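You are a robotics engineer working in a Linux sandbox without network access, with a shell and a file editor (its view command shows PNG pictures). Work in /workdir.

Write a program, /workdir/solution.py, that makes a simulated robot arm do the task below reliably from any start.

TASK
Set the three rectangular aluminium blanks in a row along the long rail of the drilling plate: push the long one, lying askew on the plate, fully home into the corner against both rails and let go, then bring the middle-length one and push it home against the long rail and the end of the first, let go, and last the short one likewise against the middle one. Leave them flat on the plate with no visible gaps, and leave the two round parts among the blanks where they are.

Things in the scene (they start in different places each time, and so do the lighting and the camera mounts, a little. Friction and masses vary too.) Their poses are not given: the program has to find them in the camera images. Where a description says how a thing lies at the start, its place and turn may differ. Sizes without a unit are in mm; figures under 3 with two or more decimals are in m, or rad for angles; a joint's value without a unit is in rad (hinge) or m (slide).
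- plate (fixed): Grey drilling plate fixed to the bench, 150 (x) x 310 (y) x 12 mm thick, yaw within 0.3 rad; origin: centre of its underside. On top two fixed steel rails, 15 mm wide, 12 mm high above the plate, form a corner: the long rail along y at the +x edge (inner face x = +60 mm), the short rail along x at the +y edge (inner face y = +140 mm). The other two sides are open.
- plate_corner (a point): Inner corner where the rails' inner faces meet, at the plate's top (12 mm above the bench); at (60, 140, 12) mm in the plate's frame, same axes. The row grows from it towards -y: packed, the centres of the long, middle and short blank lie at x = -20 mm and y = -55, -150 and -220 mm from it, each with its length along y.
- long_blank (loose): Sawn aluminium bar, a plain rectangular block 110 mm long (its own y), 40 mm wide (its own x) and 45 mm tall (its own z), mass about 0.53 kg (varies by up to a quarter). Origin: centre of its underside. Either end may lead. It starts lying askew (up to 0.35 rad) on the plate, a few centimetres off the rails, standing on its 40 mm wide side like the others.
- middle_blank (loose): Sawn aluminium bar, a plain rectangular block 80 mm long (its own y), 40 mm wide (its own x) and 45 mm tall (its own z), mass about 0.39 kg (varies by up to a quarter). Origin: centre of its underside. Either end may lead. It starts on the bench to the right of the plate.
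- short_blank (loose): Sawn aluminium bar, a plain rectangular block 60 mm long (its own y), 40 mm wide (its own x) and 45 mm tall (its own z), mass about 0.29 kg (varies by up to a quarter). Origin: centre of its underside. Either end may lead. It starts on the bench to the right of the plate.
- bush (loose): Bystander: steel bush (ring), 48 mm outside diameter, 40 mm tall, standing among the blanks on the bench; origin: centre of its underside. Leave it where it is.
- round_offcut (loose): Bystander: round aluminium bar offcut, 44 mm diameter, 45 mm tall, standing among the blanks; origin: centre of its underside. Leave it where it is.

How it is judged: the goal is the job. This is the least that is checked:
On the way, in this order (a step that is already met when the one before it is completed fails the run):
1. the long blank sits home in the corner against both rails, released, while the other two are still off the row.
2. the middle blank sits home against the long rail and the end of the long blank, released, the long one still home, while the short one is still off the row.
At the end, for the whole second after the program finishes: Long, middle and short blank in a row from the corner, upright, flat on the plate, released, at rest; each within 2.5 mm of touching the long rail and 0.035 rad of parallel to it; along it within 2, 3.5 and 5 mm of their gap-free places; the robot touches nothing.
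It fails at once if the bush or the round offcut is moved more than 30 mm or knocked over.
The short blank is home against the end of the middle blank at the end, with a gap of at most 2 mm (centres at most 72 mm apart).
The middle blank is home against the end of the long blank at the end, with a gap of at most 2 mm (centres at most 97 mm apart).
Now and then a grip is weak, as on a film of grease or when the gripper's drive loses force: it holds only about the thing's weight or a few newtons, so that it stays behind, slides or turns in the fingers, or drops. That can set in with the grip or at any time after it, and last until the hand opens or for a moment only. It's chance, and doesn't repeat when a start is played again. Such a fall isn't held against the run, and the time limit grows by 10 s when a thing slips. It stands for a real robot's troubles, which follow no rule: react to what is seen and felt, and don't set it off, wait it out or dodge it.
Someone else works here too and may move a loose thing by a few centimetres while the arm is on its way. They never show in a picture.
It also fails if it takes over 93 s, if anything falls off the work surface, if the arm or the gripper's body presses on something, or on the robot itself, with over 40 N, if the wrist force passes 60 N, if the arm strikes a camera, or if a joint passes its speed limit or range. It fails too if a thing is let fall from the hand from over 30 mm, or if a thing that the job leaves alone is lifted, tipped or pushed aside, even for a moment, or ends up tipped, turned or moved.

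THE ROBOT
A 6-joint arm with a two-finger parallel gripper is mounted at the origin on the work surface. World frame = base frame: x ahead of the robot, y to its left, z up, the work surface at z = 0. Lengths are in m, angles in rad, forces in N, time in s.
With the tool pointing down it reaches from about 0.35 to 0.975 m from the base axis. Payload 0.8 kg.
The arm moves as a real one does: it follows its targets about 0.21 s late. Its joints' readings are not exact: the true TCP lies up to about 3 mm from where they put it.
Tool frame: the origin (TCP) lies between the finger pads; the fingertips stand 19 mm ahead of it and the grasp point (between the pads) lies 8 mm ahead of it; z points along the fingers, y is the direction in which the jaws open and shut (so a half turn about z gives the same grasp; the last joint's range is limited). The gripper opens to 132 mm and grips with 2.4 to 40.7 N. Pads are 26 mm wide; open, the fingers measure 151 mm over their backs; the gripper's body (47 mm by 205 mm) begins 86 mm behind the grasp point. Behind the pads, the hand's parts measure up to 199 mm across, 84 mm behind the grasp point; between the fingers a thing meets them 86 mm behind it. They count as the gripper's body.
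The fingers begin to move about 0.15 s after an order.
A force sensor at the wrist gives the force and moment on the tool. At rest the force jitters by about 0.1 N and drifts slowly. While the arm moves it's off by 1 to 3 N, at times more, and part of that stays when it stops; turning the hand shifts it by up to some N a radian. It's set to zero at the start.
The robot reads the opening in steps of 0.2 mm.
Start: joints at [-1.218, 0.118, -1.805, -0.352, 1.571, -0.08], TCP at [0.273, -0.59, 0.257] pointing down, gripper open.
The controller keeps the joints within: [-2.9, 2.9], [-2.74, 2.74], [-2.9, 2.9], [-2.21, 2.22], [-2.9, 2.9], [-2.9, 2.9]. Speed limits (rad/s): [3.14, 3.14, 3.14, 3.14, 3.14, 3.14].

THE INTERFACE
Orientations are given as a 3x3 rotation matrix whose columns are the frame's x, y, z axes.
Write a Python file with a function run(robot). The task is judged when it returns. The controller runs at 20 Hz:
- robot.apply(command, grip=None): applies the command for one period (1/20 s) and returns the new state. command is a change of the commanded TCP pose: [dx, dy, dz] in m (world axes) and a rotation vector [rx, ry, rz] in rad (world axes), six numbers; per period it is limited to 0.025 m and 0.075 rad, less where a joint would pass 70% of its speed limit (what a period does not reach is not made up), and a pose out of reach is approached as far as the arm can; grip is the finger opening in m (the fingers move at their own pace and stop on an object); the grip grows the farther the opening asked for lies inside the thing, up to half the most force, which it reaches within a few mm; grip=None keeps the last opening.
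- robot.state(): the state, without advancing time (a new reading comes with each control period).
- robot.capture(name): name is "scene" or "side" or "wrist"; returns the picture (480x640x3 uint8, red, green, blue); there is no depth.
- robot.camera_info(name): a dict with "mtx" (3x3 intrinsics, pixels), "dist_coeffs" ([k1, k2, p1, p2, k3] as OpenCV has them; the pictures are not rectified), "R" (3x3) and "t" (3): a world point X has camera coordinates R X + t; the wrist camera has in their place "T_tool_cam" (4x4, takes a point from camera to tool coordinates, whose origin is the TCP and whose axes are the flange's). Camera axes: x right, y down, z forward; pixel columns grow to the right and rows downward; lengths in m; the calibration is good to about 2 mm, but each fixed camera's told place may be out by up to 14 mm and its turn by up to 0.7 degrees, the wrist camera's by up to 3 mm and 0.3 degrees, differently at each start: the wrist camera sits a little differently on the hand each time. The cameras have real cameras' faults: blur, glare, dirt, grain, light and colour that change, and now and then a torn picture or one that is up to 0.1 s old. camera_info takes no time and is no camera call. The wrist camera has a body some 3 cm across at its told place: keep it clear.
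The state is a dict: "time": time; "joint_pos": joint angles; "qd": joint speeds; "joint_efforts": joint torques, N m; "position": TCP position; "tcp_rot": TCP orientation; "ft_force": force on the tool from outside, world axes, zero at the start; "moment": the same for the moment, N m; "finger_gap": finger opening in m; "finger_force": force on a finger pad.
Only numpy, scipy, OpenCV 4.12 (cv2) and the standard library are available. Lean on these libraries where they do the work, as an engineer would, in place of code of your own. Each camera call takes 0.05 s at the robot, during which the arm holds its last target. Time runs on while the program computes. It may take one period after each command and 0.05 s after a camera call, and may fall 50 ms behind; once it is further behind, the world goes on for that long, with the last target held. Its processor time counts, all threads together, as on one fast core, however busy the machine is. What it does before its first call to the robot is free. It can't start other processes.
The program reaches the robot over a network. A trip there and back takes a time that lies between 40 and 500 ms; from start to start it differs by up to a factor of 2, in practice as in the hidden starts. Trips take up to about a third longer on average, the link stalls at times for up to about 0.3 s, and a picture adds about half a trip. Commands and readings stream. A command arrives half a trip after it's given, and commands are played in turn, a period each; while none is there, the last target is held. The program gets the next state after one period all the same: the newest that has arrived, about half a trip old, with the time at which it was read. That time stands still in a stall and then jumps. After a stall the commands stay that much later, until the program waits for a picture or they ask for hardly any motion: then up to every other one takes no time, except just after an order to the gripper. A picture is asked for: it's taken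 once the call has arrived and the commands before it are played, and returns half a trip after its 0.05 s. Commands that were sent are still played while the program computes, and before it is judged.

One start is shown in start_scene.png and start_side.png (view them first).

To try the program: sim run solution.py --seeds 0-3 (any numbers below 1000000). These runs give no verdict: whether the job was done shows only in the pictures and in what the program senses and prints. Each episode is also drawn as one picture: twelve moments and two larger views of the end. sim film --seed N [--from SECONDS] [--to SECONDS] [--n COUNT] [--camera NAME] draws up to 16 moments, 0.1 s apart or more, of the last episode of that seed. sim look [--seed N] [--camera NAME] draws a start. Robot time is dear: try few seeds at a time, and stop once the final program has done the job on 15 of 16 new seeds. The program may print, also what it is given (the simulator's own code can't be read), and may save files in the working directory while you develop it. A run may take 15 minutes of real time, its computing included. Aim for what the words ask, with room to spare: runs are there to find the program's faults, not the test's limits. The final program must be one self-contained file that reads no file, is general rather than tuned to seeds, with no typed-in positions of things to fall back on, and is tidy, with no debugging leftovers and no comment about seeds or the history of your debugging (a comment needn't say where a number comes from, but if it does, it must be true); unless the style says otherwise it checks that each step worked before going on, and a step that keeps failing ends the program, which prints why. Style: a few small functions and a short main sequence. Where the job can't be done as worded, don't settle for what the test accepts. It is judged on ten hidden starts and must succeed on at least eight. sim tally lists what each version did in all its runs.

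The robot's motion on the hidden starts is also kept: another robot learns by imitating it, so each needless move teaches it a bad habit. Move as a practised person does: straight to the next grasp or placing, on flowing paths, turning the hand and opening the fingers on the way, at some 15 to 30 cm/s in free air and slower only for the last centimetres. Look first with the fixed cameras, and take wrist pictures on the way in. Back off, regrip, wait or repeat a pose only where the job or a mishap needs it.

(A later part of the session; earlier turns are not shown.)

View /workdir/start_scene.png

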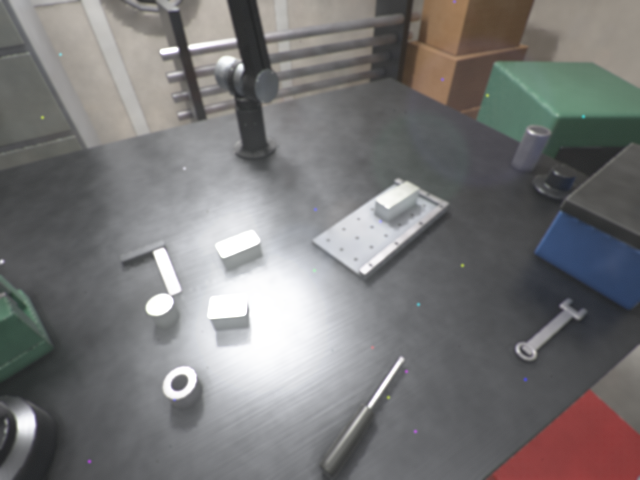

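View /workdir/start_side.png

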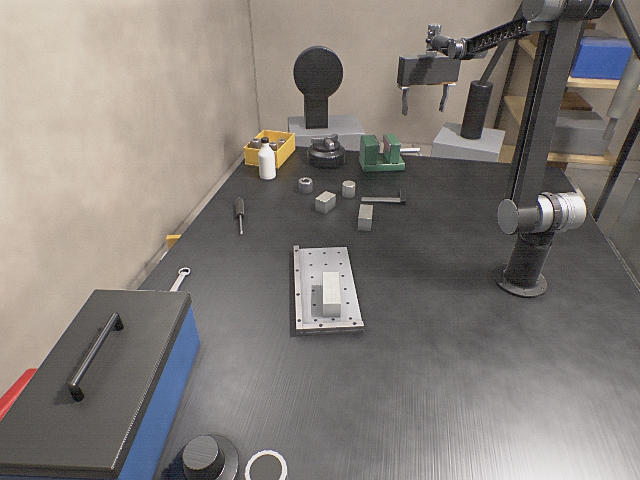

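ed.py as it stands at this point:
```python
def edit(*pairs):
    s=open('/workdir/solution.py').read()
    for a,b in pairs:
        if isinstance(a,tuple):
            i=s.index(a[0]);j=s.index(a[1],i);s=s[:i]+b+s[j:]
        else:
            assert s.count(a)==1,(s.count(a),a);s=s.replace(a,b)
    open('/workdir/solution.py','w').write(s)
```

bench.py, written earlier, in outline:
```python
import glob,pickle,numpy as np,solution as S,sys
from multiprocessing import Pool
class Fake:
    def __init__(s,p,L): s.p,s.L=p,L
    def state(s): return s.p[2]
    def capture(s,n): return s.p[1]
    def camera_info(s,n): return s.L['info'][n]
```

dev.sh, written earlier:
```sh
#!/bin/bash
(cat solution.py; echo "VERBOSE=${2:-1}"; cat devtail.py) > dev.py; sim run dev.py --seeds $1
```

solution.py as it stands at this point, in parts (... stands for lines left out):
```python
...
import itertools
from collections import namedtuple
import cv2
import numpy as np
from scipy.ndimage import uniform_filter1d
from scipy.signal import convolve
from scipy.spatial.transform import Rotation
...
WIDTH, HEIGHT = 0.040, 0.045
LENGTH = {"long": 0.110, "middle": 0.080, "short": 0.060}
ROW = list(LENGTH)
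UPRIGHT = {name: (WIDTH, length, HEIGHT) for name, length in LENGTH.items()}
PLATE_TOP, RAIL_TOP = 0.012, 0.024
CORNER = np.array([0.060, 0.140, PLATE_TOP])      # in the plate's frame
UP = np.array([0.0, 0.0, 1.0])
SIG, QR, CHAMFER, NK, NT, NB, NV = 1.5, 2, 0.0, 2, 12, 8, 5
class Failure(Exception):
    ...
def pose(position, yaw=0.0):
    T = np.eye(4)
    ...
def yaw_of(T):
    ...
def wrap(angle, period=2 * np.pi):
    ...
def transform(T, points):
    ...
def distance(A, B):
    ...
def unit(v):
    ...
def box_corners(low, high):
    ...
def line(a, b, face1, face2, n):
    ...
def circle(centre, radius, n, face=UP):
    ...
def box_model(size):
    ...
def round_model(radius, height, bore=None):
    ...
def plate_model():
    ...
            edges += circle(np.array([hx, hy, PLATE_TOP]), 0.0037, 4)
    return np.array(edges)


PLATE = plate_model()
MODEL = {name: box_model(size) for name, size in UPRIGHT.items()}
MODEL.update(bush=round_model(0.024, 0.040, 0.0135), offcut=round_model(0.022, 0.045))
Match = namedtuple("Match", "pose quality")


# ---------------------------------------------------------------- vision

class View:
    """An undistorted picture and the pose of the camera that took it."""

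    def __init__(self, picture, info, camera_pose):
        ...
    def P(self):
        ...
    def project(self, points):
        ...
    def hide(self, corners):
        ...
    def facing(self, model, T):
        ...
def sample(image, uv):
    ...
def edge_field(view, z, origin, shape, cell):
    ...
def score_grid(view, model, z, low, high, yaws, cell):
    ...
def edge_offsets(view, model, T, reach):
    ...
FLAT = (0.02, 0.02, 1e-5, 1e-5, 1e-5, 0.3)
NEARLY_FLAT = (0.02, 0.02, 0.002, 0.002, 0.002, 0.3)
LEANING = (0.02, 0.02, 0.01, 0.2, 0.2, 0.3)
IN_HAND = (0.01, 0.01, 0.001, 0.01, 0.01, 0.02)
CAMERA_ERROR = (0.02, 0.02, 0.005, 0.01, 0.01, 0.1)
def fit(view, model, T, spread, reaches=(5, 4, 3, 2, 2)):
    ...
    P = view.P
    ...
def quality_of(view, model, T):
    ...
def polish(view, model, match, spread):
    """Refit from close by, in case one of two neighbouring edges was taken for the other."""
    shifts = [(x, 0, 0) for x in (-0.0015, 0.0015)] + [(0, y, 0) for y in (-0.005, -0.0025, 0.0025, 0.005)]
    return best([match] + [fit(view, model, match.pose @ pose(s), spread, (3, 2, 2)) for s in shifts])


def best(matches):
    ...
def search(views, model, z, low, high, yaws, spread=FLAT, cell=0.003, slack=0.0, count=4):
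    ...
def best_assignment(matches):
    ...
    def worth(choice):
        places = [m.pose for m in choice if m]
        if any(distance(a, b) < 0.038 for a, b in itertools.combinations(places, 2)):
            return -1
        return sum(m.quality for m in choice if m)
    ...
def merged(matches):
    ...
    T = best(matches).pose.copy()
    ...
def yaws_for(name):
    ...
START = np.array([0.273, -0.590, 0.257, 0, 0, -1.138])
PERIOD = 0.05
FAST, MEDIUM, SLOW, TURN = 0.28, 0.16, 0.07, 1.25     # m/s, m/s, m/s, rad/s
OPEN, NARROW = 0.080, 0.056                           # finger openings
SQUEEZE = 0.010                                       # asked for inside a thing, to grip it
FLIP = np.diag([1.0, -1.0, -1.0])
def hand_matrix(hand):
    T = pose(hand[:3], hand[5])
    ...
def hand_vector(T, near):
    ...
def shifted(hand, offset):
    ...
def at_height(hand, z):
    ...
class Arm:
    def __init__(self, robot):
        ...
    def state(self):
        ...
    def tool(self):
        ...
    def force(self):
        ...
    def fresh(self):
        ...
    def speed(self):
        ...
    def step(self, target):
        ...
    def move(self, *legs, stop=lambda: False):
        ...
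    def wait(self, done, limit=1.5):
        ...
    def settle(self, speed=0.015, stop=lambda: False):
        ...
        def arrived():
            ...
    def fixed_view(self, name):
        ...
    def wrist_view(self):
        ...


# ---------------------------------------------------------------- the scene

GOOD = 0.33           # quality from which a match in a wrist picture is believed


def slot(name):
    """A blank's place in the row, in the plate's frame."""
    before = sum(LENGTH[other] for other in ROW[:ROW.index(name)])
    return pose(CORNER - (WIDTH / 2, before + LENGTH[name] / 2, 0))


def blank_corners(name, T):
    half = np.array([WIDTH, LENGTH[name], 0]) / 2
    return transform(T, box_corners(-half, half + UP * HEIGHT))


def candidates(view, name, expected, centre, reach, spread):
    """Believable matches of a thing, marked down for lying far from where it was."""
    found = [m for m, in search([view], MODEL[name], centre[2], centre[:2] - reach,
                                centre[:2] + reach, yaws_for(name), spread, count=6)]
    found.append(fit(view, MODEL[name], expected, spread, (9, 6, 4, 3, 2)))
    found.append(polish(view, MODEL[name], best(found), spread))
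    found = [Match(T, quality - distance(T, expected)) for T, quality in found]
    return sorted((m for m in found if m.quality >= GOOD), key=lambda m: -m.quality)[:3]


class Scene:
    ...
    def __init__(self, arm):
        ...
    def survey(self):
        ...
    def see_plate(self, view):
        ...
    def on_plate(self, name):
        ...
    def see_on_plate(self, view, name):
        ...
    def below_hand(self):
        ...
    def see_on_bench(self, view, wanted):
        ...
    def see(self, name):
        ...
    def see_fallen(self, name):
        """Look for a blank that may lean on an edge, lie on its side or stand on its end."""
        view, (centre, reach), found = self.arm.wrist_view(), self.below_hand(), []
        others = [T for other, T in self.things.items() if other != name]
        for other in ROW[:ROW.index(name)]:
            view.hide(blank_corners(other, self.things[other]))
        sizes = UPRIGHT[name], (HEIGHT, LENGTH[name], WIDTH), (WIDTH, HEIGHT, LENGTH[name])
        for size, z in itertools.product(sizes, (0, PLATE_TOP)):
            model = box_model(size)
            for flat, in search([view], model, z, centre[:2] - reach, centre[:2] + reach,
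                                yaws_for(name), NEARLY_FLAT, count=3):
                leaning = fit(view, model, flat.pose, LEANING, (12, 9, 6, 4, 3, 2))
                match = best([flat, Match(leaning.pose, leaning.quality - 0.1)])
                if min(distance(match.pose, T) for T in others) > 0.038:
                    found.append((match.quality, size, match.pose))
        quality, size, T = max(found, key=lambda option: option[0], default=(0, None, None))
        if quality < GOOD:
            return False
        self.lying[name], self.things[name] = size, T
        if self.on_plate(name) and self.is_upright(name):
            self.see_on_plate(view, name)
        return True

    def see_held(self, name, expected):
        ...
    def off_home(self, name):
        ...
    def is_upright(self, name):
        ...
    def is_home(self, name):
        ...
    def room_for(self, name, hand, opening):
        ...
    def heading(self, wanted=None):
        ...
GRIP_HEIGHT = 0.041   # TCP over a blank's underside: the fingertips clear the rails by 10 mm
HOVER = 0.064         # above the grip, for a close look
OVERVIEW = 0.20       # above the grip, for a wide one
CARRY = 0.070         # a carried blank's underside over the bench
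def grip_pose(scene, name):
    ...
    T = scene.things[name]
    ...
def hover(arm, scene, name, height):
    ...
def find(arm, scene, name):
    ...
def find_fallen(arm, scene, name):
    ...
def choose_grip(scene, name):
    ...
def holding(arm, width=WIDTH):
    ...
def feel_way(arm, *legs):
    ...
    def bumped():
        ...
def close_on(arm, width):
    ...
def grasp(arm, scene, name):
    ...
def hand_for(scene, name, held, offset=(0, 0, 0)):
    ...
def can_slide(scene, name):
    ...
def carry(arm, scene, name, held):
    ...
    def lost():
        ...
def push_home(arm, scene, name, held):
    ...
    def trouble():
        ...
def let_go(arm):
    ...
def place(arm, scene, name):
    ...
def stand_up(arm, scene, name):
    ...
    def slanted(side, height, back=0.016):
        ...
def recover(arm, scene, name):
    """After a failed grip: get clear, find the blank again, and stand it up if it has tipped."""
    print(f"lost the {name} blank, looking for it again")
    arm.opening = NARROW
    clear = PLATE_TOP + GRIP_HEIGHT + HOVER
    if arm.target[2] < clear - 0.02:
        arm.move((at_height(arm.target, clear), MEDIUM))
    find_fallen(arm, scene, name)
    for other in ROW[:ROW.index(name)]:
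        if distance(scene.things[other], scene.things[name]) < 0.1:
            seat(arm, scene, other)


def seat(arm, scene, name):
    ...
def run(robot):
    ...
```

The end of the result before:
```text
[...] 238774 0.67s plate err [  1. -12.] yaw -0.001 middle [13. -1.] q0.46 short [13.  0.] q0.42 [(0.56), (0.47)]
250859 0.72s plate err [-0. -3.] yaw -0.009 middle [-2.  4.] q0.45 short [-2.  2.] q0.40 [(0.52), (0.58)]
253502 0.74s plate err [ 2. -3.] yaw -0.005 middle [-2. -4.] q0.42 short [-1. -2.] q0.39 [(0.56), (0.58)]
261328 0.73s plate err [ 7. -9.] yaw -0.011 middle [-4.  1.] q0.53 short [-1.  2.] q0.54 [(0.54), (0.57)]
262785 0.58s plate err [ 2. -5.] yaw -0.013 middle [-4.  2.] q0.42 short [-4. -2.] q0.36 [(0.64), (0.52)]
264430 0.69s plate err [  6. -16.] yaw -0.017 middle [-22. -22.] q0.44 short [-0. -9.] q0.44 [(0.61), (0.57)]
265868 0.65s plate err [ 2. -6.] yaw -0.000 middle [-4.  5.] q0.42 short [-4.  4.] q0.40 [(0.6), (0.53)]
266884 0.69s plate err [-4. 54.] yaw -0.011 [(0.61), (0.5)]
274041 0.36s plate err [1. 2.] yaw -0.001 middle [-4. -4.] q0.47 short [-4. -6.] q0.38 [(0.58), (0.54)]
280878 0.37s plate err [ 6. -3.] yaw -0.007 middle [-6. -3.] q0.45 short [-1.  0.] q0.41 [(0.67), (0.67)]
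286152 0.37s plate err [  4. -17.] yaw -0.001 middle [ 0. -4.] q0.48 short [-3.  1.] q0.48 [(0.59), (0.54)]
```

```bash
cd /workdir; python3 - <<'E'
from ed import edit
edit(("def candidates(view, name, expected, centre, reach, spread):","def candidates(view, name, expected, centre, reach, spread, taken=()):"),
("    found.append(fit(view, MODEL[name], expected","    found = [m for m in found if all(distance(m.pose, T) > APART for T in taken)]\n    found.append(fit(view, MODEL[name], expected"),
("        found = candidates(view, name, expected, expected[:3, 3], self.below_hand()[1] / 2, FLAT)","        found = candidates(view, name, expected, expected[:3, 3], self.below_hand()[1] / 2, FLAT,\n                           taken=[slot(other) for other in earlier(name)])"),
("distance(a, b) < 0.038","distance(a, b) < APART"),("for T in others) > 0.038","for T in others) > APART"),
('Match = namedtuple("Match", "pose quality")\n','Match = namedtuple("Match", "pose quality")\nAPART = 0.038         # matches closer than this are of one and the same thing\n'),
("def slot(name):",'def earlier(name):\n    return ROW[:ROW.index(name)]\n\n\ndef slot(name):'),
("for other in ROW[:ROW.index(name)])","for other in earlier(name))"),
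("        for other in ROW[:ROW.index(name)]:\n            view","        for other in earlier(name):\n            view"),
("    for other in ROW[:ROW.index(name)]:\n        if dist","    for other in earlier(name):\n        if dist"))
E
python3 - <<'E'
import sys;sys.argv=['','']
import bench as B,solution as S,viz,cv2,numpy as np
ims=[]
for f,i,v,nm,T,pl in B.C:
    if (f,i) in (('204059',10),('265868',2),('265868',10)):
        r=[m for m, in S.search([v],S.MODEL[nm],.012*pl,T[:2,3]-.06,T[:2,3]+.06,S.yaws_for(nm),S.FLAT,count=8) if S.distance(m.pose,T)>.008]
        print(f,i,(r[0].pose-T)[:2,3],r[0].quality)
        ims.append(viz.draw(v,[(S.MODEL[nm],T,(0,200,0)),(S.MODEL[nm],r[0].pose,(0,0,255))]))
cv2.imwrite('m0.png',np.hstack(ims))
E
```

View /workdir/m0.png

```text
204059 10 [0.00247214 0.05579415] 0.614380800350994
265868 2 [-0.03928889  0.00388968] 0.20337998140001165
265868 10 [-1.03229345e-05  5.82769776e-02] 0.46926795341534433
```

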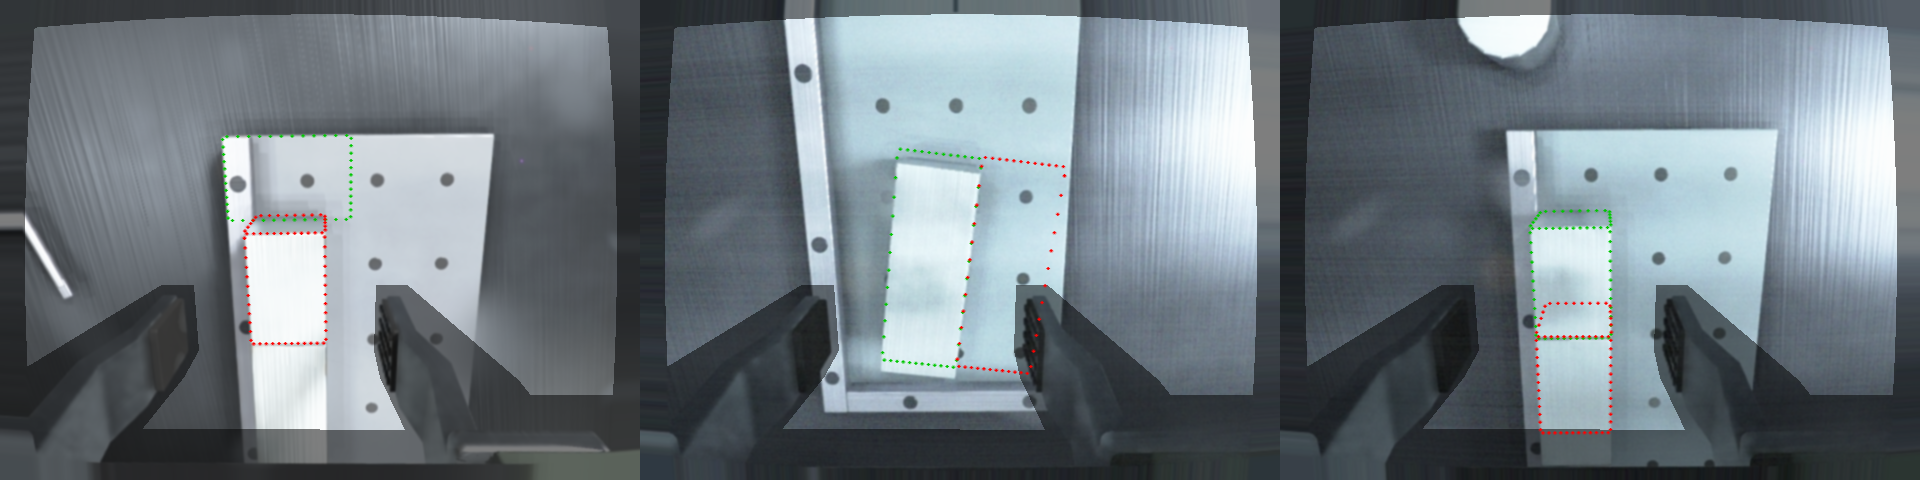

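```bash
cd /workdir; python3 - <<'E'
from ed import edit
edit(("    shifts = [(x, 0, 0) for x in (-0.0015, 0.0015)] + [(0, y, 0) for y in (-0.005, -0.0025, 0.0025, 0.005)]\n    return best([match] + [fit(view, model, match.pose @ pose(s), spread, (3, 2, 2)) for s in shifts])",
"    shifts = np.array([(1.5, 0, 0), (0, 2.5, 0), (0, 5, 0), (0, 7.5, 0)]) / 1000\n    return best([match] + [fit(view, model, match.pose @ pose(shift), spread, (3, 2, 2))\n                           for shift in (*shifts, *-shifts)])"))
E
cat solution.py; awk 'length>104{print FILENAME": "FNR": "length}' solution.py; ./dev.sh 16 0; ./dev.sh 20-26 0
```

```text
"""Set three aluminium blanks in a row along the rail of a drilling plate.

Things are found by matching their edges in the pictures: the fixed cameras say
roughly where, the wrist camera says exactly. Each blank is gripped across its
width, slid home until both stops are felt, let go, and checked by eye.
"""
import itertools
from collections import namedtuple

import cv2
import numpy as np
from scipy.ndimage import uniform_filter1d
from scipy.signal import convolve
from scipy.spatial.transform import Rotation

cv2.setNumThreads(1)

WIDTH, HEIGHT = 0.040, 0.045
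LENGTH = {"long": 0.110, "middle": 0.080, "short": 0.060}
CHAMFER = 0.0004                                  # a blank's top edges show this far inside its sides
ROW = list(LENGTH)
UPRIGHT = {name: (WIDTH, length, HEIGHT) for name, length in LENGTH.items()}
PLATE_TOP, RAIL_TOP = 0.012, 0.024
CORNER = np.array([0.060, 0.140, PLATE_TOP])      # in the plate's frame
UP = np.array([0.0, 0.0, 1.0])


class Failure(Exception):
    """A step that cannot be completed."""


# ---------------------------------------------------------------- geometry

def pose(position, yaw=0.0):
    T = np.eye(4)
    T[:3, :3] = cv2.Rodrigues(UP * yaw)[0]
    T[:3, 3] = position
    return T


def yaw_of(T):
    return np.arctan2(T[1, 0], T[0, 0])


def wrap(angle, period=2 * np.pi):
    return (angle + period / 2) % period - period / 2


def transform(T, points):
    return np.asarray(points) @ T[:3, :3].T + T[:3, 3]


def distance(A, B):
    """Between two poses, seen from above."""
    return np.linalg.norm((A - B)[:2, 3])


def unit(v):
    return v / (np.linalg.norm(v, axis=-1, keepdims=True) + 1e-12)


def box_corners(low, high):
    return np.array(np.meshgrid(*zip(low, high))).reshape(3, -1).T


# ---------------------------------------------------------------- edge models
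# A model is an array [n, 4, 3]: per edge sample its place, its direction and
# the outward normals of the two faces that meet there.

def line(a, b, face1, face2, n):
    a, b = np.array(a, float), np.array(b, float)
    return [(a + (b - a) * (i + 0.5) / n, unit(b - a), face1, face2) for i in range(n)]


def circle(centre, radius, n, face=UP):
    rays = [np.array([np.cos(a), np.sin(a), 0]) for a in np.arange(n) * 2 * np.pi / n]
    return [(centre + radius * r, np.cross(UP, r), face, r) for r in rays]


def box_model(size):
    """The twelve edges of a block whose origin is the centre of its underside."""
    half, axes, edges = np.array(size) / 2, np.eye(3), []
    for k in range(3):
        for s1, s2 in ((1, 1), (1, -1), (-1, 1), (-1, -1)):
            f1, f2 = s1 * axes[k - 1], s2 * axes[k - 2]
            on_top = (f1 + f2)[2] > 0
            count = 12 if on_top else 5 if k == 2 else 8
            middle = (f1 + f2 + UP) * half - (f1 + f2) * (1, 1, 0) * CHAMFER * on_top
            edges += line(middle - axes[k] * half, middle + axes[k] * half, f1, f2, count)
    return np.array(edges)


def round_model(radius, height, bore=None):
    edges = circle(UP * height, radius, 24) + circle(UP * 0, radius, 16, -UP)
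    return np.array(edges + (circle(UP * height, bore, 12) if bore else []))


def plate_model():
    """Outline, rails, holes and screws; the last two as measured in wrist pictures."""
    x, y, (cx, cy, _), edges = 0.075, 0.155, CORNER, []
    outlines = {PLATE_TOP: [(cx, -y), (-x, -y), (-x, cy)],
                RAIL_TOP: [(-x, cy), (-x, y), (x, y), (x, -y), (cx, -y), (cx, cy), (-x, cy)]}
    for z, points in outlines.items():
        for a, b in zip(points, points[1:]):
            edges += line((*a, z), (*b, z), UP, UP, round(np.linalg.norm(np.subtract(b, a)) / 0.008))
    for hole in itertools.product((-0.05, -0.01, 0.03), np.arange(6) * 0.05 - 0.13):
        edges += circle(np.array([*hole, PLATE_TOP]), 0.0037, 6)
    screws = [(0.0675, sy) for sy in (-0.13, -0.045, 0.045, 0.13)] + [(0.02, 0.1475), (-0.055, 0.1475)]
    for screw in screws:
        edges += circle(np.array([*screw, RAIL_TOP]), 0.0045, 8)
    return np.array(edges)


PLATE = plate_model()
MODEL = {name: box_model(size) for name, size in UPRIGHT.items()}
MODEL.update(bush=round_model(0.024, 0.040, 0.0135), offcut=round_model(0.022, 0.045))
Match = namedtuple("Match", "pose quality")
APART = 0.038         # matches closer than this are of one and the same thing


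# ---------------------------------------------------------------- vision

class View:
    """An undistorted picture and the pose of the camera that took it."""

    def __init__(self, picture, info, camera_pose):
        self.K, self.camera_pose = np.array(info["mtx"]), camera_pose
        size = picture.shape[1::-1]
        maps = cv2.initUndistortRectifyMap(self.K, np.array(info["dist_coeffs"]), None,
                                           self.K, size, cv2.CV_16SC2)
        straight = cv2.remap(picture, *maps, cv2.INTER_LINEAR, borderMode=cv2.BORDER_REPLICATE)
        self.image = cv2.GaussianBlur(cv2.sqrt(straight.astype(np.float32) + 8), (0, 0), 0.9)
        self.clear = cv2.inRange(maps[0], (3, 3), (size[0] - 4, size[1] - 4))
        coarse = self.image[::4, ::2]
        self.noise = 0.01 + np.median(np.abs(coarse[:, 1:] - coarse[:, :-1])) / 2

    @property
    def P(self):
        return self.K @ np.linalg.inv(self.camera_pose)[:3]

    def project(self, points):
        h = transform(self.P, points)
        return h[:, :2] / np.maximum(h[:, 2:], 1e-3)

    def hide(self, corners):
        """Ignore what lies behind the convex body with these corners."""
        hull = cv2.convexHull(self.project(corners).astype(np.int32))
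        cv2.fillConvexPoly(self.clear, hull, 0)

    def facing(self, model, T):
        """The model's samples that face the camera, in its own frame."""
        rays = transform(np.linalg.inv(T), self.camera_pose[:3, 3]) - model[:, 0]
        return model[np.einsum("nfi,ni->nf", model[:, 2:], unit(rays)).max(1) > 0.06]


def sample(image, uv):
    return cv2.remap(image, uv.astype(np.float32), None, cv2.INTER_LINEAR)


def edge_field(view, z, origin, shape, cell):
    """Edge directions on the plane at height z, seen from above, as (cos 2a, sin 2a)."""
    fine = cell / 2
    grid = np.array([[0, fine, origin[0]], [fine, 0, origin[1]], [0, 0, z], [0, 0, 1]])
    size, H = (2 * shape[1], 2 * shape[0]), view.P @ grid
    flags = cv2.WARP_INVERSE_MAP | cv2.INTER_LINEAR
    top = cv2.warpPerspective(view.image, H, size, flags=flags, borderMode=cv2.BORDER_REPLICATE)
    top = cv2.GaussianBlur(top, (0, 0), 1.0)[::2, ::2]
    clear = cv2.warpPerspective(view.clear, H, size, flags=flags)[::2, ::2] > 250
    gx, gy = (cv2.Sobel(top, -1, *d, scale=1 / 8) for d in ((0, 1), (1, 0)))
    xx, yy, xy = (cv2.transform(g, np.full((1, 3), 1 / 3)) for g in (gx * gx, gy * gy, gx * gy))
    level = xx + yy + cv2.blur(xx + yy, (5, 5)) + (2 * view.noise) ** 2
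    return np.array([yy - xx, -2 * xy]) * clear / level


def score_grid(view, model, z, low, high, yaws, cell):
    """How well the model's level edges match at each (yaw, x, y) of a grid."""
    nx, ny = (np.ceil((high - low) / cell) + 1).astype(int)
    model = model[np.abs(model[:, 1, 2]) < 0.5]
    pad = int(np.linalg.norm(model[:, 0, :2], axis=1).max() / cell) + 2
    fields = {h: edge_field(view, z + h, low - pad * cell, (nx + 2 * pad, ny + 2 * pad), cell)
              for h in np.unique(model[:, 0, 2].round(4))}
    scores = np.zeros((len(yaws), nx, ny), np.float32)
    for score, yaw in zip(scores, yaws):
        seen = view.facing(model, pose([*(low + high) / 2, z], yaw))
        cells = np.rint(transform(pose(0, yaw), seen[:, 0])[:, :2] / cell).astype(int) + pad
        angles = 2 * (np.arctan2(seen[:, 1, 1], seen[:, 1, 0]) + yaw)
        for (i, j), h, c, s in zip(cells.tolist(), seen[:, 0, 2].round(4),
                                   np.cos(angles).tolist(), np.sin(angles).tolist()):
            cv2.scaleAdd(fields[h][0, i:i + nx, j:j + ny], c, score, score)
            cv2.scaleAdd(fields[h][1, i:i + nx, j:j + ny], s, score, score)
        score /= len(seen)
    return scores


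def edge_offsets(view, model, T, reach):
    """For each visible sample: its place, its image normal, and the offset (pixels)
    and strength (0..1) of the best picture edge within reach along that normal."""
    seen = view.facing(model, T)
    points = transform(T, seen[:, 0])
    uv = view.project(points)
    along = unit(view.project(transform(T, seen[:, 0] + 1e-3 * seen[:, 1])) - uv)
    normal = along[:, ::-1] * (1, -1)
    steps = np.arange(-reach - 2, reach + 3)
    track = uv[:, None] + steps[:, None] * normal[:, None]
    left, right = (sample(view.image, track + s * along[:, None]) for s in (-1, 1))
    both = left + right
    across = np.sqrt(((both[:, 2:] - both[:, :-2]) ** 2).mean(2)) / 4
    slant = np.sqrt(((left - right)[:, 1:-1] ** 2).mean(2)) / 2
    before, at, after = across[:, :-2], across[:, 1:-1], across[:, 2:]
    height = np.maximum(at - 2 * slant[:, 1:-1], 0) * (at >= before) * (at >= after)
    strength = height / (height + 3 * view.noise)
    merit = np.sqrt(height) * strength * np.exp(-(steps[2:-2] / reach) ** 2)
    peak = np.arange(len(uv)), merit.argmax(1)
    shift = (after - before)[peak] / (2 * np.maximum((2 * at - before - after)[peak], 1e-6))
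    clear = sample(view.clear, uv[:, None])[:, 0] > 250
    offset = steps[2:-2][peak[1]] + np.clip(shift, -0.5, 0.5)
    return points[clear], normal[clear], offset[clear], strength[peak][clear], len(seen)


# How far a fit may stray from its start: along x, y, z (m) and about them (rad).
FLAT = (0.02, 0.02, 1e-5, 1e-5, 1e-5, 0.3)
NEARLY_FLAT = (0.02, 0.02, 0.002, 0.002, 0.002, 0.3)
LEANING = (0.02, 0.02, 0.01, 0.2, 0.2, 0.3)
IN_HAND = (0.01, 0.01, 0.001, 0.01, 0.01, 0.02)
CAMERA_ERROR = (0.02, 0.02, 0.005, 0.01, 0.01, 0.1)


def fit(view, model, T, spread, reaches=(5, 4, 3, 2, 2)):
    """Draw the model onto the picture's edges by robust least squares."""
    T, moved, prior = T.copy(), np.zeros(6), np.diag(1 / np.square(spread))
    P = view.P
    for reach in reaches:
        points, normal, offset, strength, _ = edge_offsets(view, model, T, reach)
        h = transform(P, points)
        slope = (normal @ P[:2, :3] - (normal * h[:, :2]).sum(1)[:, None] / h[:, 2:] * P[2, :3]) / h[:, 2:]
        J = np.hstack([slope, np.cross(points - T[:3, 3], slope)])
        step = np.zeros(6)
        for scale in (reach, reach / 2, reach / 3):
            weight = 0.3 * strength / (1 + ((offset - J @ step) / scale) ** 2) ** 2
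            step = np.linalg.solve(J.T * weight @ J + prior, J.T * weight @ offset - prior @ moved)
        moved += step
        T[:3, 3] += step[:3]
        T[:3, :3] = cv2.Rodrigues(step[3:])[0] @ T[:3, :3]
    return Match(T, quality_of(view, model, T))


def quality_of(view, model, T):
    """0..1: how well the picture bears the model out; a missing stretch of edge costs much."""
    _, _, offset, strength, total = edge_offsets(view, model, T, 2)
    if len(offset) < 10:
        return 0.0
    support = uniform_filter1d(strength * np.exp(-(offset / 1.7) ** 2), 5)
    in_sight = min(1.0, len(offset) / min(0.6 * total, 50))
    return in_sight * (np.exp(np.mean(np.log(support + 0.1))) - 0.1)


def polish(view, model, match, spread):
    """Refit from close by, in case one of two neighbouring edges was taken for the other."""
    shifts = np.array([(1.5, 0, 0), (0, 2.5, 0), (0, 5, 0), (0, 7.5, 0)]) / 1000
    return best([match] + [fit(view, model, match.pose @ pose(shift), spread, (3, 2, 2))
                           for shift in (*shifts, *-shifts)])


def best(matches):
    return max(matches, key=lambda match: match.quality)


def search(views, model, z, low, high, yaws, spread=FLAT, cell=0.003, slack=0.0, count=4):
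    """The likeliest poses of a thing standing at height z between low and high (x, y).
    The views may disagree by slack. Returns a list of one Match per view for each."""
    low, high, k = np.array(low), np.array(high), round(slack / cell)
    grids = [score_grid(v, model, z, low, high, yaws, cell) for v in views]
    kernel = np.ones((2 * k + 1, 2 * k + 1), np.uint8)
    total = sum(np.array([cv2.dilate(s, kernel) for s in grid]) for grid in grids)
    found = []
    for _ in range(count):
        a, i, j = np.unravel_index(total.argmax(), total.shape)
        i0, j0, matches = max(i - k, 0), max(j - k, 0), []
        for view, grid in zip(views, grids):
            window = grid[a, i0:i + k + 1, j0:j + k + 1]
            xy = low + cell * (np.unravel_index(window.argmax(), window.shape) + np.array([i0, j0]))
            matches.append(fit(view, model, pose([*xy, z], yaws[a]), spread))
        found.append(matches)
        r = 2 * k + 3
        total[max(a - 2, 0):a + 3, max(i - r, 0):i + r + 1, max(j - r, 0):j + r + 1] = -1
    return sorted(found, key=lambda ms: -sum(m.quality for m in ms))


def best_assignment(matches):
    """One Match (or None) per name, no two in the same place, of the best total quality."""
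    def worth(choice):
        places = [m.pose for m in choice if m]
        if any(distance(a, b) < APART for a, b in itertools.combinations(places, 2)):
            return -1
        return sum(m.quality for m in choice if m)
    options = [some + [None] for some in matches.values()]
    return dict(zip(matches, max(itertools.product(*options), key=worth)))


def merged(matches):
    """One Match from those of the scene camera and of the side camera, which is farther off."""
    weights = np.array([m.quality + 1e-3 for m in matches]) * (3, 1)
    T = best(matches).pose.copy()
    T[:3, 3] = np.average([m.pose[:3, 3] for m in matches], 0, weights)
    return Match(T, np.mean([m.quality for m in matches]))


def yaws_for(name):
    return np.arange(18) * np.pi / 18 if name in LENGTH else [0.0]


# ---------------------------------------------------------------- the arm
# A hand pose is (x, y, z, tilt about x, tilt about y, heading of the tool's x axis).

START = np.array([0.273, -0.590, 0.257, 0, 0, -1.138])
PERIOD = 0.05
FAST, MEDIUM, SLOW, TURN = 0.28, 0.16, 0.07, 1.25     # m/s, m/s, m/s, rad/s
OPEN, NARROW = 0.080, 0.056                           # finger openings
SQUEEZE = 0.010                                       # asked for inside a thing, to grip it
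FLIP = np.diag([1.0, -1.0, -1.0])


def hand_matrix(hand):
    T = pose(hand[:3], hand[5])
    T[:3, :3] = cv2.Rodrigues(np.array([hand[3], hand[4], 0]))[0] @ T[:3, :3] @ FLIP
    return T


def hand_vector(T, near):
    """The hand pose of a tool frame, with the heading closest to near."""
    tilt = Rotation.align_vectors(-T[:3, 2], UP)[0]
    heading = yaw_of(tilt.inv().as_matrix() @ T[:3, :3])
    return np.array([*T[:3, 3], *tilt.as_rotvec()[:2], near + wrap(heading - near)])


def shifted(hand, offset):
    return hand + np.r_[offset, 0, 0, 0]


def at_height(hand, z):
    return shifted(hand, UP * (z - hand[2]))


class Arm:
    def __init__(self, robot):
        self.robot, self.target, self.opening = robot, START, None
< truncated lines 347-565 >
...expected
        matches = [fit(view, MODEL[name], start @ pose(shift), IN_HAND, (12, 8, 5, 3, 2))
                   for shift in ((0, 0, 0), (0, -0.006, 0), (0, 0.006, 0), (0, 0, -0.012))]
        # Its height shows only faintly, so a slip in the fingers needs good evidence.
        match = max(matches, key=lambda m: m.quality - 20 * abs(m.pose[2, 3] - start[2, 3]))
        view.hide(blank_corners(name, match.pose))
        self.see_plate(view)
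        return np.linalg.inv(tool) @ match.pose if match.quality >= GOOD else expected

    def off_home(self, name):
        """Gap to the long rail, gap along it and angle to it."""
        local = np.linalg.inv(self.plate @ slot(name)) @ self.things[name]
        return np.array([-local[0, 3], -local[1, 3], wrap(yaw_of(local), np.pi)])

    def is_upright(self, name):
        return self.lying[name] == UPRIGHT[name] and self.things[name][2, 2] > np.cos(0.05)

    def is_home(self, name):
        gap, short_of, angle = self.off_home(name)
        return (self.is_upright(name) and -0.003 < gap < 0.0015 and -0.003 < short_of < 0.001
                and abs(angle) < 0.02)

    def room_for(self, name, hand, opening):
        """The least level distance from the open fingertips to any other loose thing."""
        tips = [(x, side * (opening / 2 + y), 0)
                for x in (-0.013, 0, 0.013) for y in (0, 0.012) for side in (1, -1)]
        room = np.inf
        for other, T in self.things.items():
            local = np.abs(transform(np.linalg.inv(T) @ hand_matrix(hand), tips)[:, :2])
            if other not in LENGTH:
                room = min(room, np.linalg.norm(local, axis=1).min() - 0.024)
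            elif other != name:
                outside = np.maximum(local - (WIDTH / 2, LENGTH[other] / 2), 0)
                room = min(room, np.linalg.norm(outside, axis=1).min())
        return room

    def heading(self, wanted=None):
        """The hand's heading at the row, or the one closest to it that grips like wanted."""
        in_row = yaw_of(self.plate) - np.pi / 2
        return in_row if wanted is None else in_row + wrap(wanted - in_row, np.pi)


# ---------------------------------------------------------------- the steps

GRIP_HEIGHT = 0.041   # TCP over a blank's underside: the fingertips clear the rails by 10 mm
HOVER = 0.064         # above the grip, for a close look
OVERVIEW = 0.20       # above the grip, for a wide one
CARRY = 0.070         # a carried blank's underside over the bench


def grip_pose(scene, name):
    """Jaws across the blank's middle."""
    T = scene.things[name]
    return np.array([*transform(T, UP * GRIP_HEIGHT), 0, 0, scene.heading(yaw_of(T) - np.pi / 2)])


def hover(arm, scene, name, height):
    arm.opening = OPEN
    arm.move((shifted(grip_pose(scene, name), UP * height), FAST))
    arm.settle()


def find(arm, scene, name):
    """Come to hover over a blank and see exactly where it lies; failing that, look from higher."""
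    for height in (HOVER, OVERVIEW):
        hover(arm, scene, name, height)
        if scene.see(name):
            return
    find_fallen(arm, scene, name)


def find_fallen(arm, scene, name):
    """Find a blank however it lies, believing only a view from right above it."""
    seen = True
    for _ in range(4):
        hover(arm, scene, name, HOVER + 0.03 if seen else OVERVIEW)
        seen = scene.see_fallen(name)
        if seen and distance(scene.things[name], arm.tool) < 0.045:
            return
    raise Failure(f"the {name} blank is nowhere to be seen")


def choose_grip(scene, name):
    """The hand pose and opening that keep the fingers clear of the blank's neighbours."""
    hand = grip_pose(scene, name)
    options = [(shifted(hand, hand_matrix(hand)[:3, 0] * shift), opening)
               for shift in (0, 0.008, -0.008, 0.016, -0.016) for opening in (OPEN, 0.068, NARROW)]
    return max(options, key=lambda option: min(scene.room_for(name, *option), 0.009))


def holding(arm, width=WIDTH):
    return abs(arm.state["finger_gap"] - width) < 0.003


def feel_way(arm, *legs):
    """Move down along the legs; False if something is met on the way."""
    free = arm.force

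    def bumped():
        return arm.force[2] - free[2] > 7

    return arm.move(*legs, stop=bumped) and arm.settle(0.04, stop=bumped)


def close_on(arm, width):
    arm.opening = width - SQUEEZE
    arm.wait(lambda: arm.state["finger_gap"] < width + 0.001, 1.0)
    arm.step(arm.target)
    return holding(arm, width)


def grasp(arm, scene, name):
    """Come down round the blank and grip it. Returns its pose in the tool frame, or None."""
    hand, arm.opening = choose_grip(scene, name)
    legs = (shifted(hand, UP * 0.055), MEDIUM), (shifted(hand, UP * 0.025), MEDIUM), (hand, SLOW)
    if not (feel_way(arm, *legs) and close_on(arm, WIDTH)):
        return None
    along, _, down = transform(np.linalg.inv(arm.tool), scene.things[name][:3, 3])
    return np.array([[0, -1, 0, along], [-1, 0, 0, 0], [0, 0, -1, down], [0, 0, 0, 1]])


def hand_for(scene, name, held, offset=(0, 0, 0)):
    """The hand pose that puts the held blank in its slot, plus an offset in the plate's axes."""
    tool = scene.plate @ slot(name) @ pose(offset) @ np.linalg.inv(held)
    return np.array([*tool[:3, 3], 0, 0, scene.heading(yaw_of(tool))])


def can_slide(scene, name):
    """Whether the blank stands on the plate with a free way to its place."""
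    gap, short_of, angle = scene.off_home(name)
    return (scene.on_plate(name) and scene.is_upright(name)
            and min(gap, short_of) > -0.006 and abs(angle) < 0.7)


def carry(arm, scene, name, held):
    """Lift the blank over its neighbours and bring it just above its place. False if it is lost."""
    over = hand_for(scene, name, held, (-0.008, -0.014, 0.018))
    z = CARRY + held[2, 3]
    way = over - at_height(arm.target, over[2])
    descent = min(0.5, 0.05 / np.linalg.norm(way[:3]))
    legs = (at_height(arm.target, z), MEDIUM), (at_height(over - descent * way, z), FAST), (over, MEDIUM)

    def lost():
        return not holding(arm)

    return arm.move(*legs, stop=lost) and arm.settle(0.025, stop=lost)


def push_home(arm, scene, name, held):
    """Slide the blank up to its end stop, then against the long rail, until both are felt."""
    home, axes, free = hand_for(scene, name, held), scene.plate[:3, :2], arm.force
    legs = [(hand_for(scene, name, held, (-0.004, 0, 0.0005)), SLOW)]
    if arm.target[2] > home[2] + 0.009:
        legs.insert(0, (hand_for(scene, name, held, (-0.006, -0.008, 0.003)), SLOW))

    def trouble():
        return not holding(arm) or np.linalg.norm(arm.force - free) > 22

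    if not arm.move(*legs, stop=trouble):
        return
    felt = np.zeros(2, bool)
    for _ in range(60):
        to_go = (home[:3] - arm.state["position"]) @ axes
        felt |= (free - arm.force) @ axes > np.where(to_go < 0.001, 2.8, 9)
        if felt.all() or trouble() or to_go.min() < -0.008:
            return
        at_end = to_go[1] < 0.003 or felt[1]
        sideways = 0.014 if to_go[0] > 0.0028 else 0.004
        velocity = np.array([sideways, 0.015] if at_end else [0, 0.024]) * ~felt * arm.fresh
        # The wrist gives way: backwards along the rail, and downwards across it.
        lean = 2.5 * velocity[1] * at_end * axes[:2, 0]
        arm.step(arm.target + np.r_[axes @ velocity + UP * velocity[0] / 2, lean, 0] * PERIOD)


def let_go(arm):
    """Ease off the push, open the fingers, and rise to where the blank can be seen."""
    hand = hand_vector(arm.tool, arm.target[5])
    for _ in range(4):
        arm.step(arm.target + np.clip(0.45 * (hand - arm.target), -0.02, 0.02))
    arm.wait(lambda: abs(arm.force @ arm.tool[:3, 0]) < 7, 0.6)
    arm.opening = OPEN
    for _ in range(3):
        arm.step(arm.target)
    hand[3:5] = 0
    arm.move((shifted(hand, UP * HOVER), MEDIUM))
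    arm.settle(0.05)


def place(arm, scene, name):
    """Take a blank from where it was seen to its place. False if the grip failed."""
    held = grasp(arm, scene, name)
    if held is None:
        return False
    if can_slide(scene, name) or carry(arm, scene, name, held):
        held = scene.see_held(name, held)
        push_home(arm, scene, name, held)
    left = arm.tool @ held
    scene.things[name] = pose([*left[:2, 3], PLATE_TOP], yaw_of(left))
    if not holding(arm):
        return False
    let_go(arm)
    return True


def stand_up(arm, scene, name):
    """Give a tipped blank a quarter turn about the jaws' axis, which leaves it upright."""
    T, size = scene.things[name], scene.lying[name]
    on_side = size[0] == HEIGHT
    width, heading = size[on_side], scene.heading(yaw_of(T) + (0 if on_side else np.pi / 2))
    jaw_axis = np.array([-np.sin(heading), np.cos(heading)])

    def slanted(side, height, back=0.016):
        hand = np.array([*T[:3, 3] + UP * height, *jaw_axis * side * np.pi / 4, heading])
        return shifted(hand, -back * hand_matrix(hand)[:3, 2])

    opening = arm.opening = min(width + 0.026, 0.132)
    grip = slanted(-1, size[2] / 2)
    if scene.room_for(name, grip, opening) < 0.004:
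        raise Failure(f"the {name} blank has tipped over, with no room to stand it up")
    side = -1
    if feel_way(arm, (shifted(grip, UP * 0.08), MEDIUM), (grip, SLOW)) and close_on(arm, width):
        side = 1
        arm.move((slanted(-1, 0.056), SLOW), (slanted(1, 0.056), SLOW))
        feel_way(arm, (slanted(1, HEIGHT / 2 + 0.001), SLOW))
    arm.opening = opening
    arm.wait(lambda: arm.state["finger_gap"] > width + 0.01, 1.0)
    arm.move((slanted(side, 0.11), MEDIUM))


def recover(arm, scene, name):
    """After a failed grip: get clear, find the blank again, and stand it up if it has tipped."""
    print(f"lost the {name} blank, looking for it again")
    arm.opening = NARROW
    clear = PLATE_TOP + GRIP_HEIGHT + HOVER
    if arm.target[2] < clear - 0.02:
        arm.move((at_height(arm.target, clear), MEDIUM))
    find_fallen(arm, scene, name)
    for other in earlier(name):
        if distance(scene.things[other], scene.things[name]) < 0.1:
            seat(arm, scene, other)


def seat(arm, scene, name):
    """Put a blank in its place in the row, trying again until it is seen to be there."""
    find(arm, scene, name)
    for _ in range(6):
        if scene.is_home(name):
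            return
        if scene.lying[name] != UPRIGHT[name]:
            stand_up(arm, scene, name)
            find_fallen(arm, scene, name)
        elif not place(arm, scene, name):
            recover(arm, scene, name)
        elif not scene.see(name):
            find_fallen(arm, scene, name)
    if not scene.is_home(name):
        raise Failure(f"the {name} blank could not be brought home")


def run(robot):
    arm = Arm(robot)
    try:
        scene = Scene(arm)
        for name in ROW:
            seat(arm, scene, name)
            gap, short_of, _ = scene.off_home(name) * 1000
            print(f"{name} blank home: {gap:.1f} mm off the rail, {short_of:.1f} mm along it")
    except Failure as reason:
        print("Stopped:", reason)
solution.py: 235: 107
solution.py: 386: 105
solution.py: 406: 105
solution.py: 705: 105
seed 16: ran (32.72 s, 1.34 s of it while the program computed)
  peaks (forces smoothed over 0.04 s; joint_speed as a share of its limit): {'wrist_N': 11.88, 'joint_speed': 0.36}; upsets: ['middle_blank was moved 20 mm at 2.3 s']
  printed:
    long blank home: -0.1 mm off the rail, -0.1 mm along it
    middle blank home: 0.0 mm off the rail, 0.3 mm along it
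    short blank home: -0.2 mm off the rail, -0.1 mm along it
    data/r_266884.pkl
seed 16 drawn, picture: /workdir/pics/film_36_16.png
1 run
seed 20: ran (35.16 s, 1.37 s of it while the program computed)
  peaks (forces smoothed over 0.04 s; joint_speed as a share of its limit): {'wrist_N': 12.44, 'joint_speed': 0.37}; upsets: ['middle_blank was moved 26 mm at 2.1 s']
  printed:
    long blank home: -0.1 mm off the rail, -0.2 mm along it
    lost the middle blank, looking for it again
    middle blank home: -0.1 mm off the rail, 0.1 mm along it
    short blank home: 0.1 mm off the rail, 0.4 mm along it
    data/r_294348.pkl
seed 21: ran (31.46 s, 1.04 s of it while the program computed)
  peaks (forces smoothed over 0.04 s; joint_speed as a share of its limit): {'wrist_N': 8.82, 'joint_speed': 0.43}
  printed:
    long blank home: -0.1 mm off the rail, -0.3 mm along it
    middle blank home: -0.3 mm off the rail, -0.7 mm along it
    short blank home: -0.1 mm off the rail, -0.7 mm along it
    data/r_294117.pkl
seed 22: ran (33.88 s, 1.22 s of it while the program computed)
  peaks (forces smoothed over 0.04 s; joint_speed as a share of its limit): {'wrist_N': 8.31, 'joint_speed': 0.33}
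  printed:
    long blank home: 0.2 mm off the rail, -0.5 mm along it
    middle blank home: -0.3 mm off the rail, -0.6 mm along it
    short blank home: -0.1 mm off the rail, -0.4 mm along it
    data/r_209174.pkl
seed 23: ran (31.88 s, 1.12 s of it while the program computed)
  peaks (forces smoothed over 0.04 s; joint_speed as a share of its limit): {'wrist_N': 23.82, 'joint_speed': 0.29}; upsets: ['middle_blank was moved 27 mm at 1.8 s']
  printed:
    long blank home: -0.2 mm off the rail, 0.1 mm along it
    middle blank home: -0.2 mm off the rail, 0.7 mm along it
    short blank home: 0.2 mm off the rail, 0.6 mm along it
    data/r_184719.pkl
seed 24: ran (32.75 s, 1.21 s of it while the program computed)
  peaks (forces smoothed over 0.04 s; joint_speed as a share of its limit): {'wrist_N': 10.26, 'joint_speed': 0.41}; upsets: ['middle_blank was moved 35 mm at 2.1 s']
  printed:
    long blank home: 0.5 mm off the rail, -0.4 mm along it
    middle blank home: -0.1 mm off the rail, -0.4 mm along it
    short blank home: 0.2 mm off the rail, -0.5 mm along it
    data/r_250293.pkl
seed 25: ran (30.53 s, 1.07 s of it while the program computed)
  peaks (forces smoothed over 0.04 s; joint_speed as a share of its limit): {'wrist_N': 10.24, 'joint_speed': 0.46}
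  printed:
    long blank home: 0.3 mm off the rail, 0.1 mm along it
    middle blank home: -0.2 mm off the rail, 0.1 mm along it
    short blank home: 0.0 mm off the rail, -0.2 mm along it
    data/r_182989.pkl
seed 26: ran (33.62 s, 1.46 s of it while the program computed)
  peaks (forces smoothed over 0.04 s; joint_speed as a share of its limit): {'wrist_N': 13.45, 'joint_speed': 0.35}
  printed:
    long blank home: 0.2 mm off the rail, -0.3 mm along it
    middle blank home: 0.0 mm off the rail, 0.5 mm along it
    short blank home: 0.5 mm off the rail, 0.1 mm along it
    data/r_233574.pkl
seed 20 drawn, picture: /workdir/pics/film_43_20.png
seed 21 drawn, picture: /workdir/pics/film_43_21.png
seed 22 drawn, picture: /workdir/pics/film_43_22.png
seed 23 drawn, picture: /workdir/pics/film_43_23.png
seed 24 drawn, picture: /workdir/pics/film_43_24.png
seed 25 drawn, picture: /workdir/pics/film_43_25.png
seed 26 drawn, picture: /workdir/pics/film_43_26.png
7 run
```

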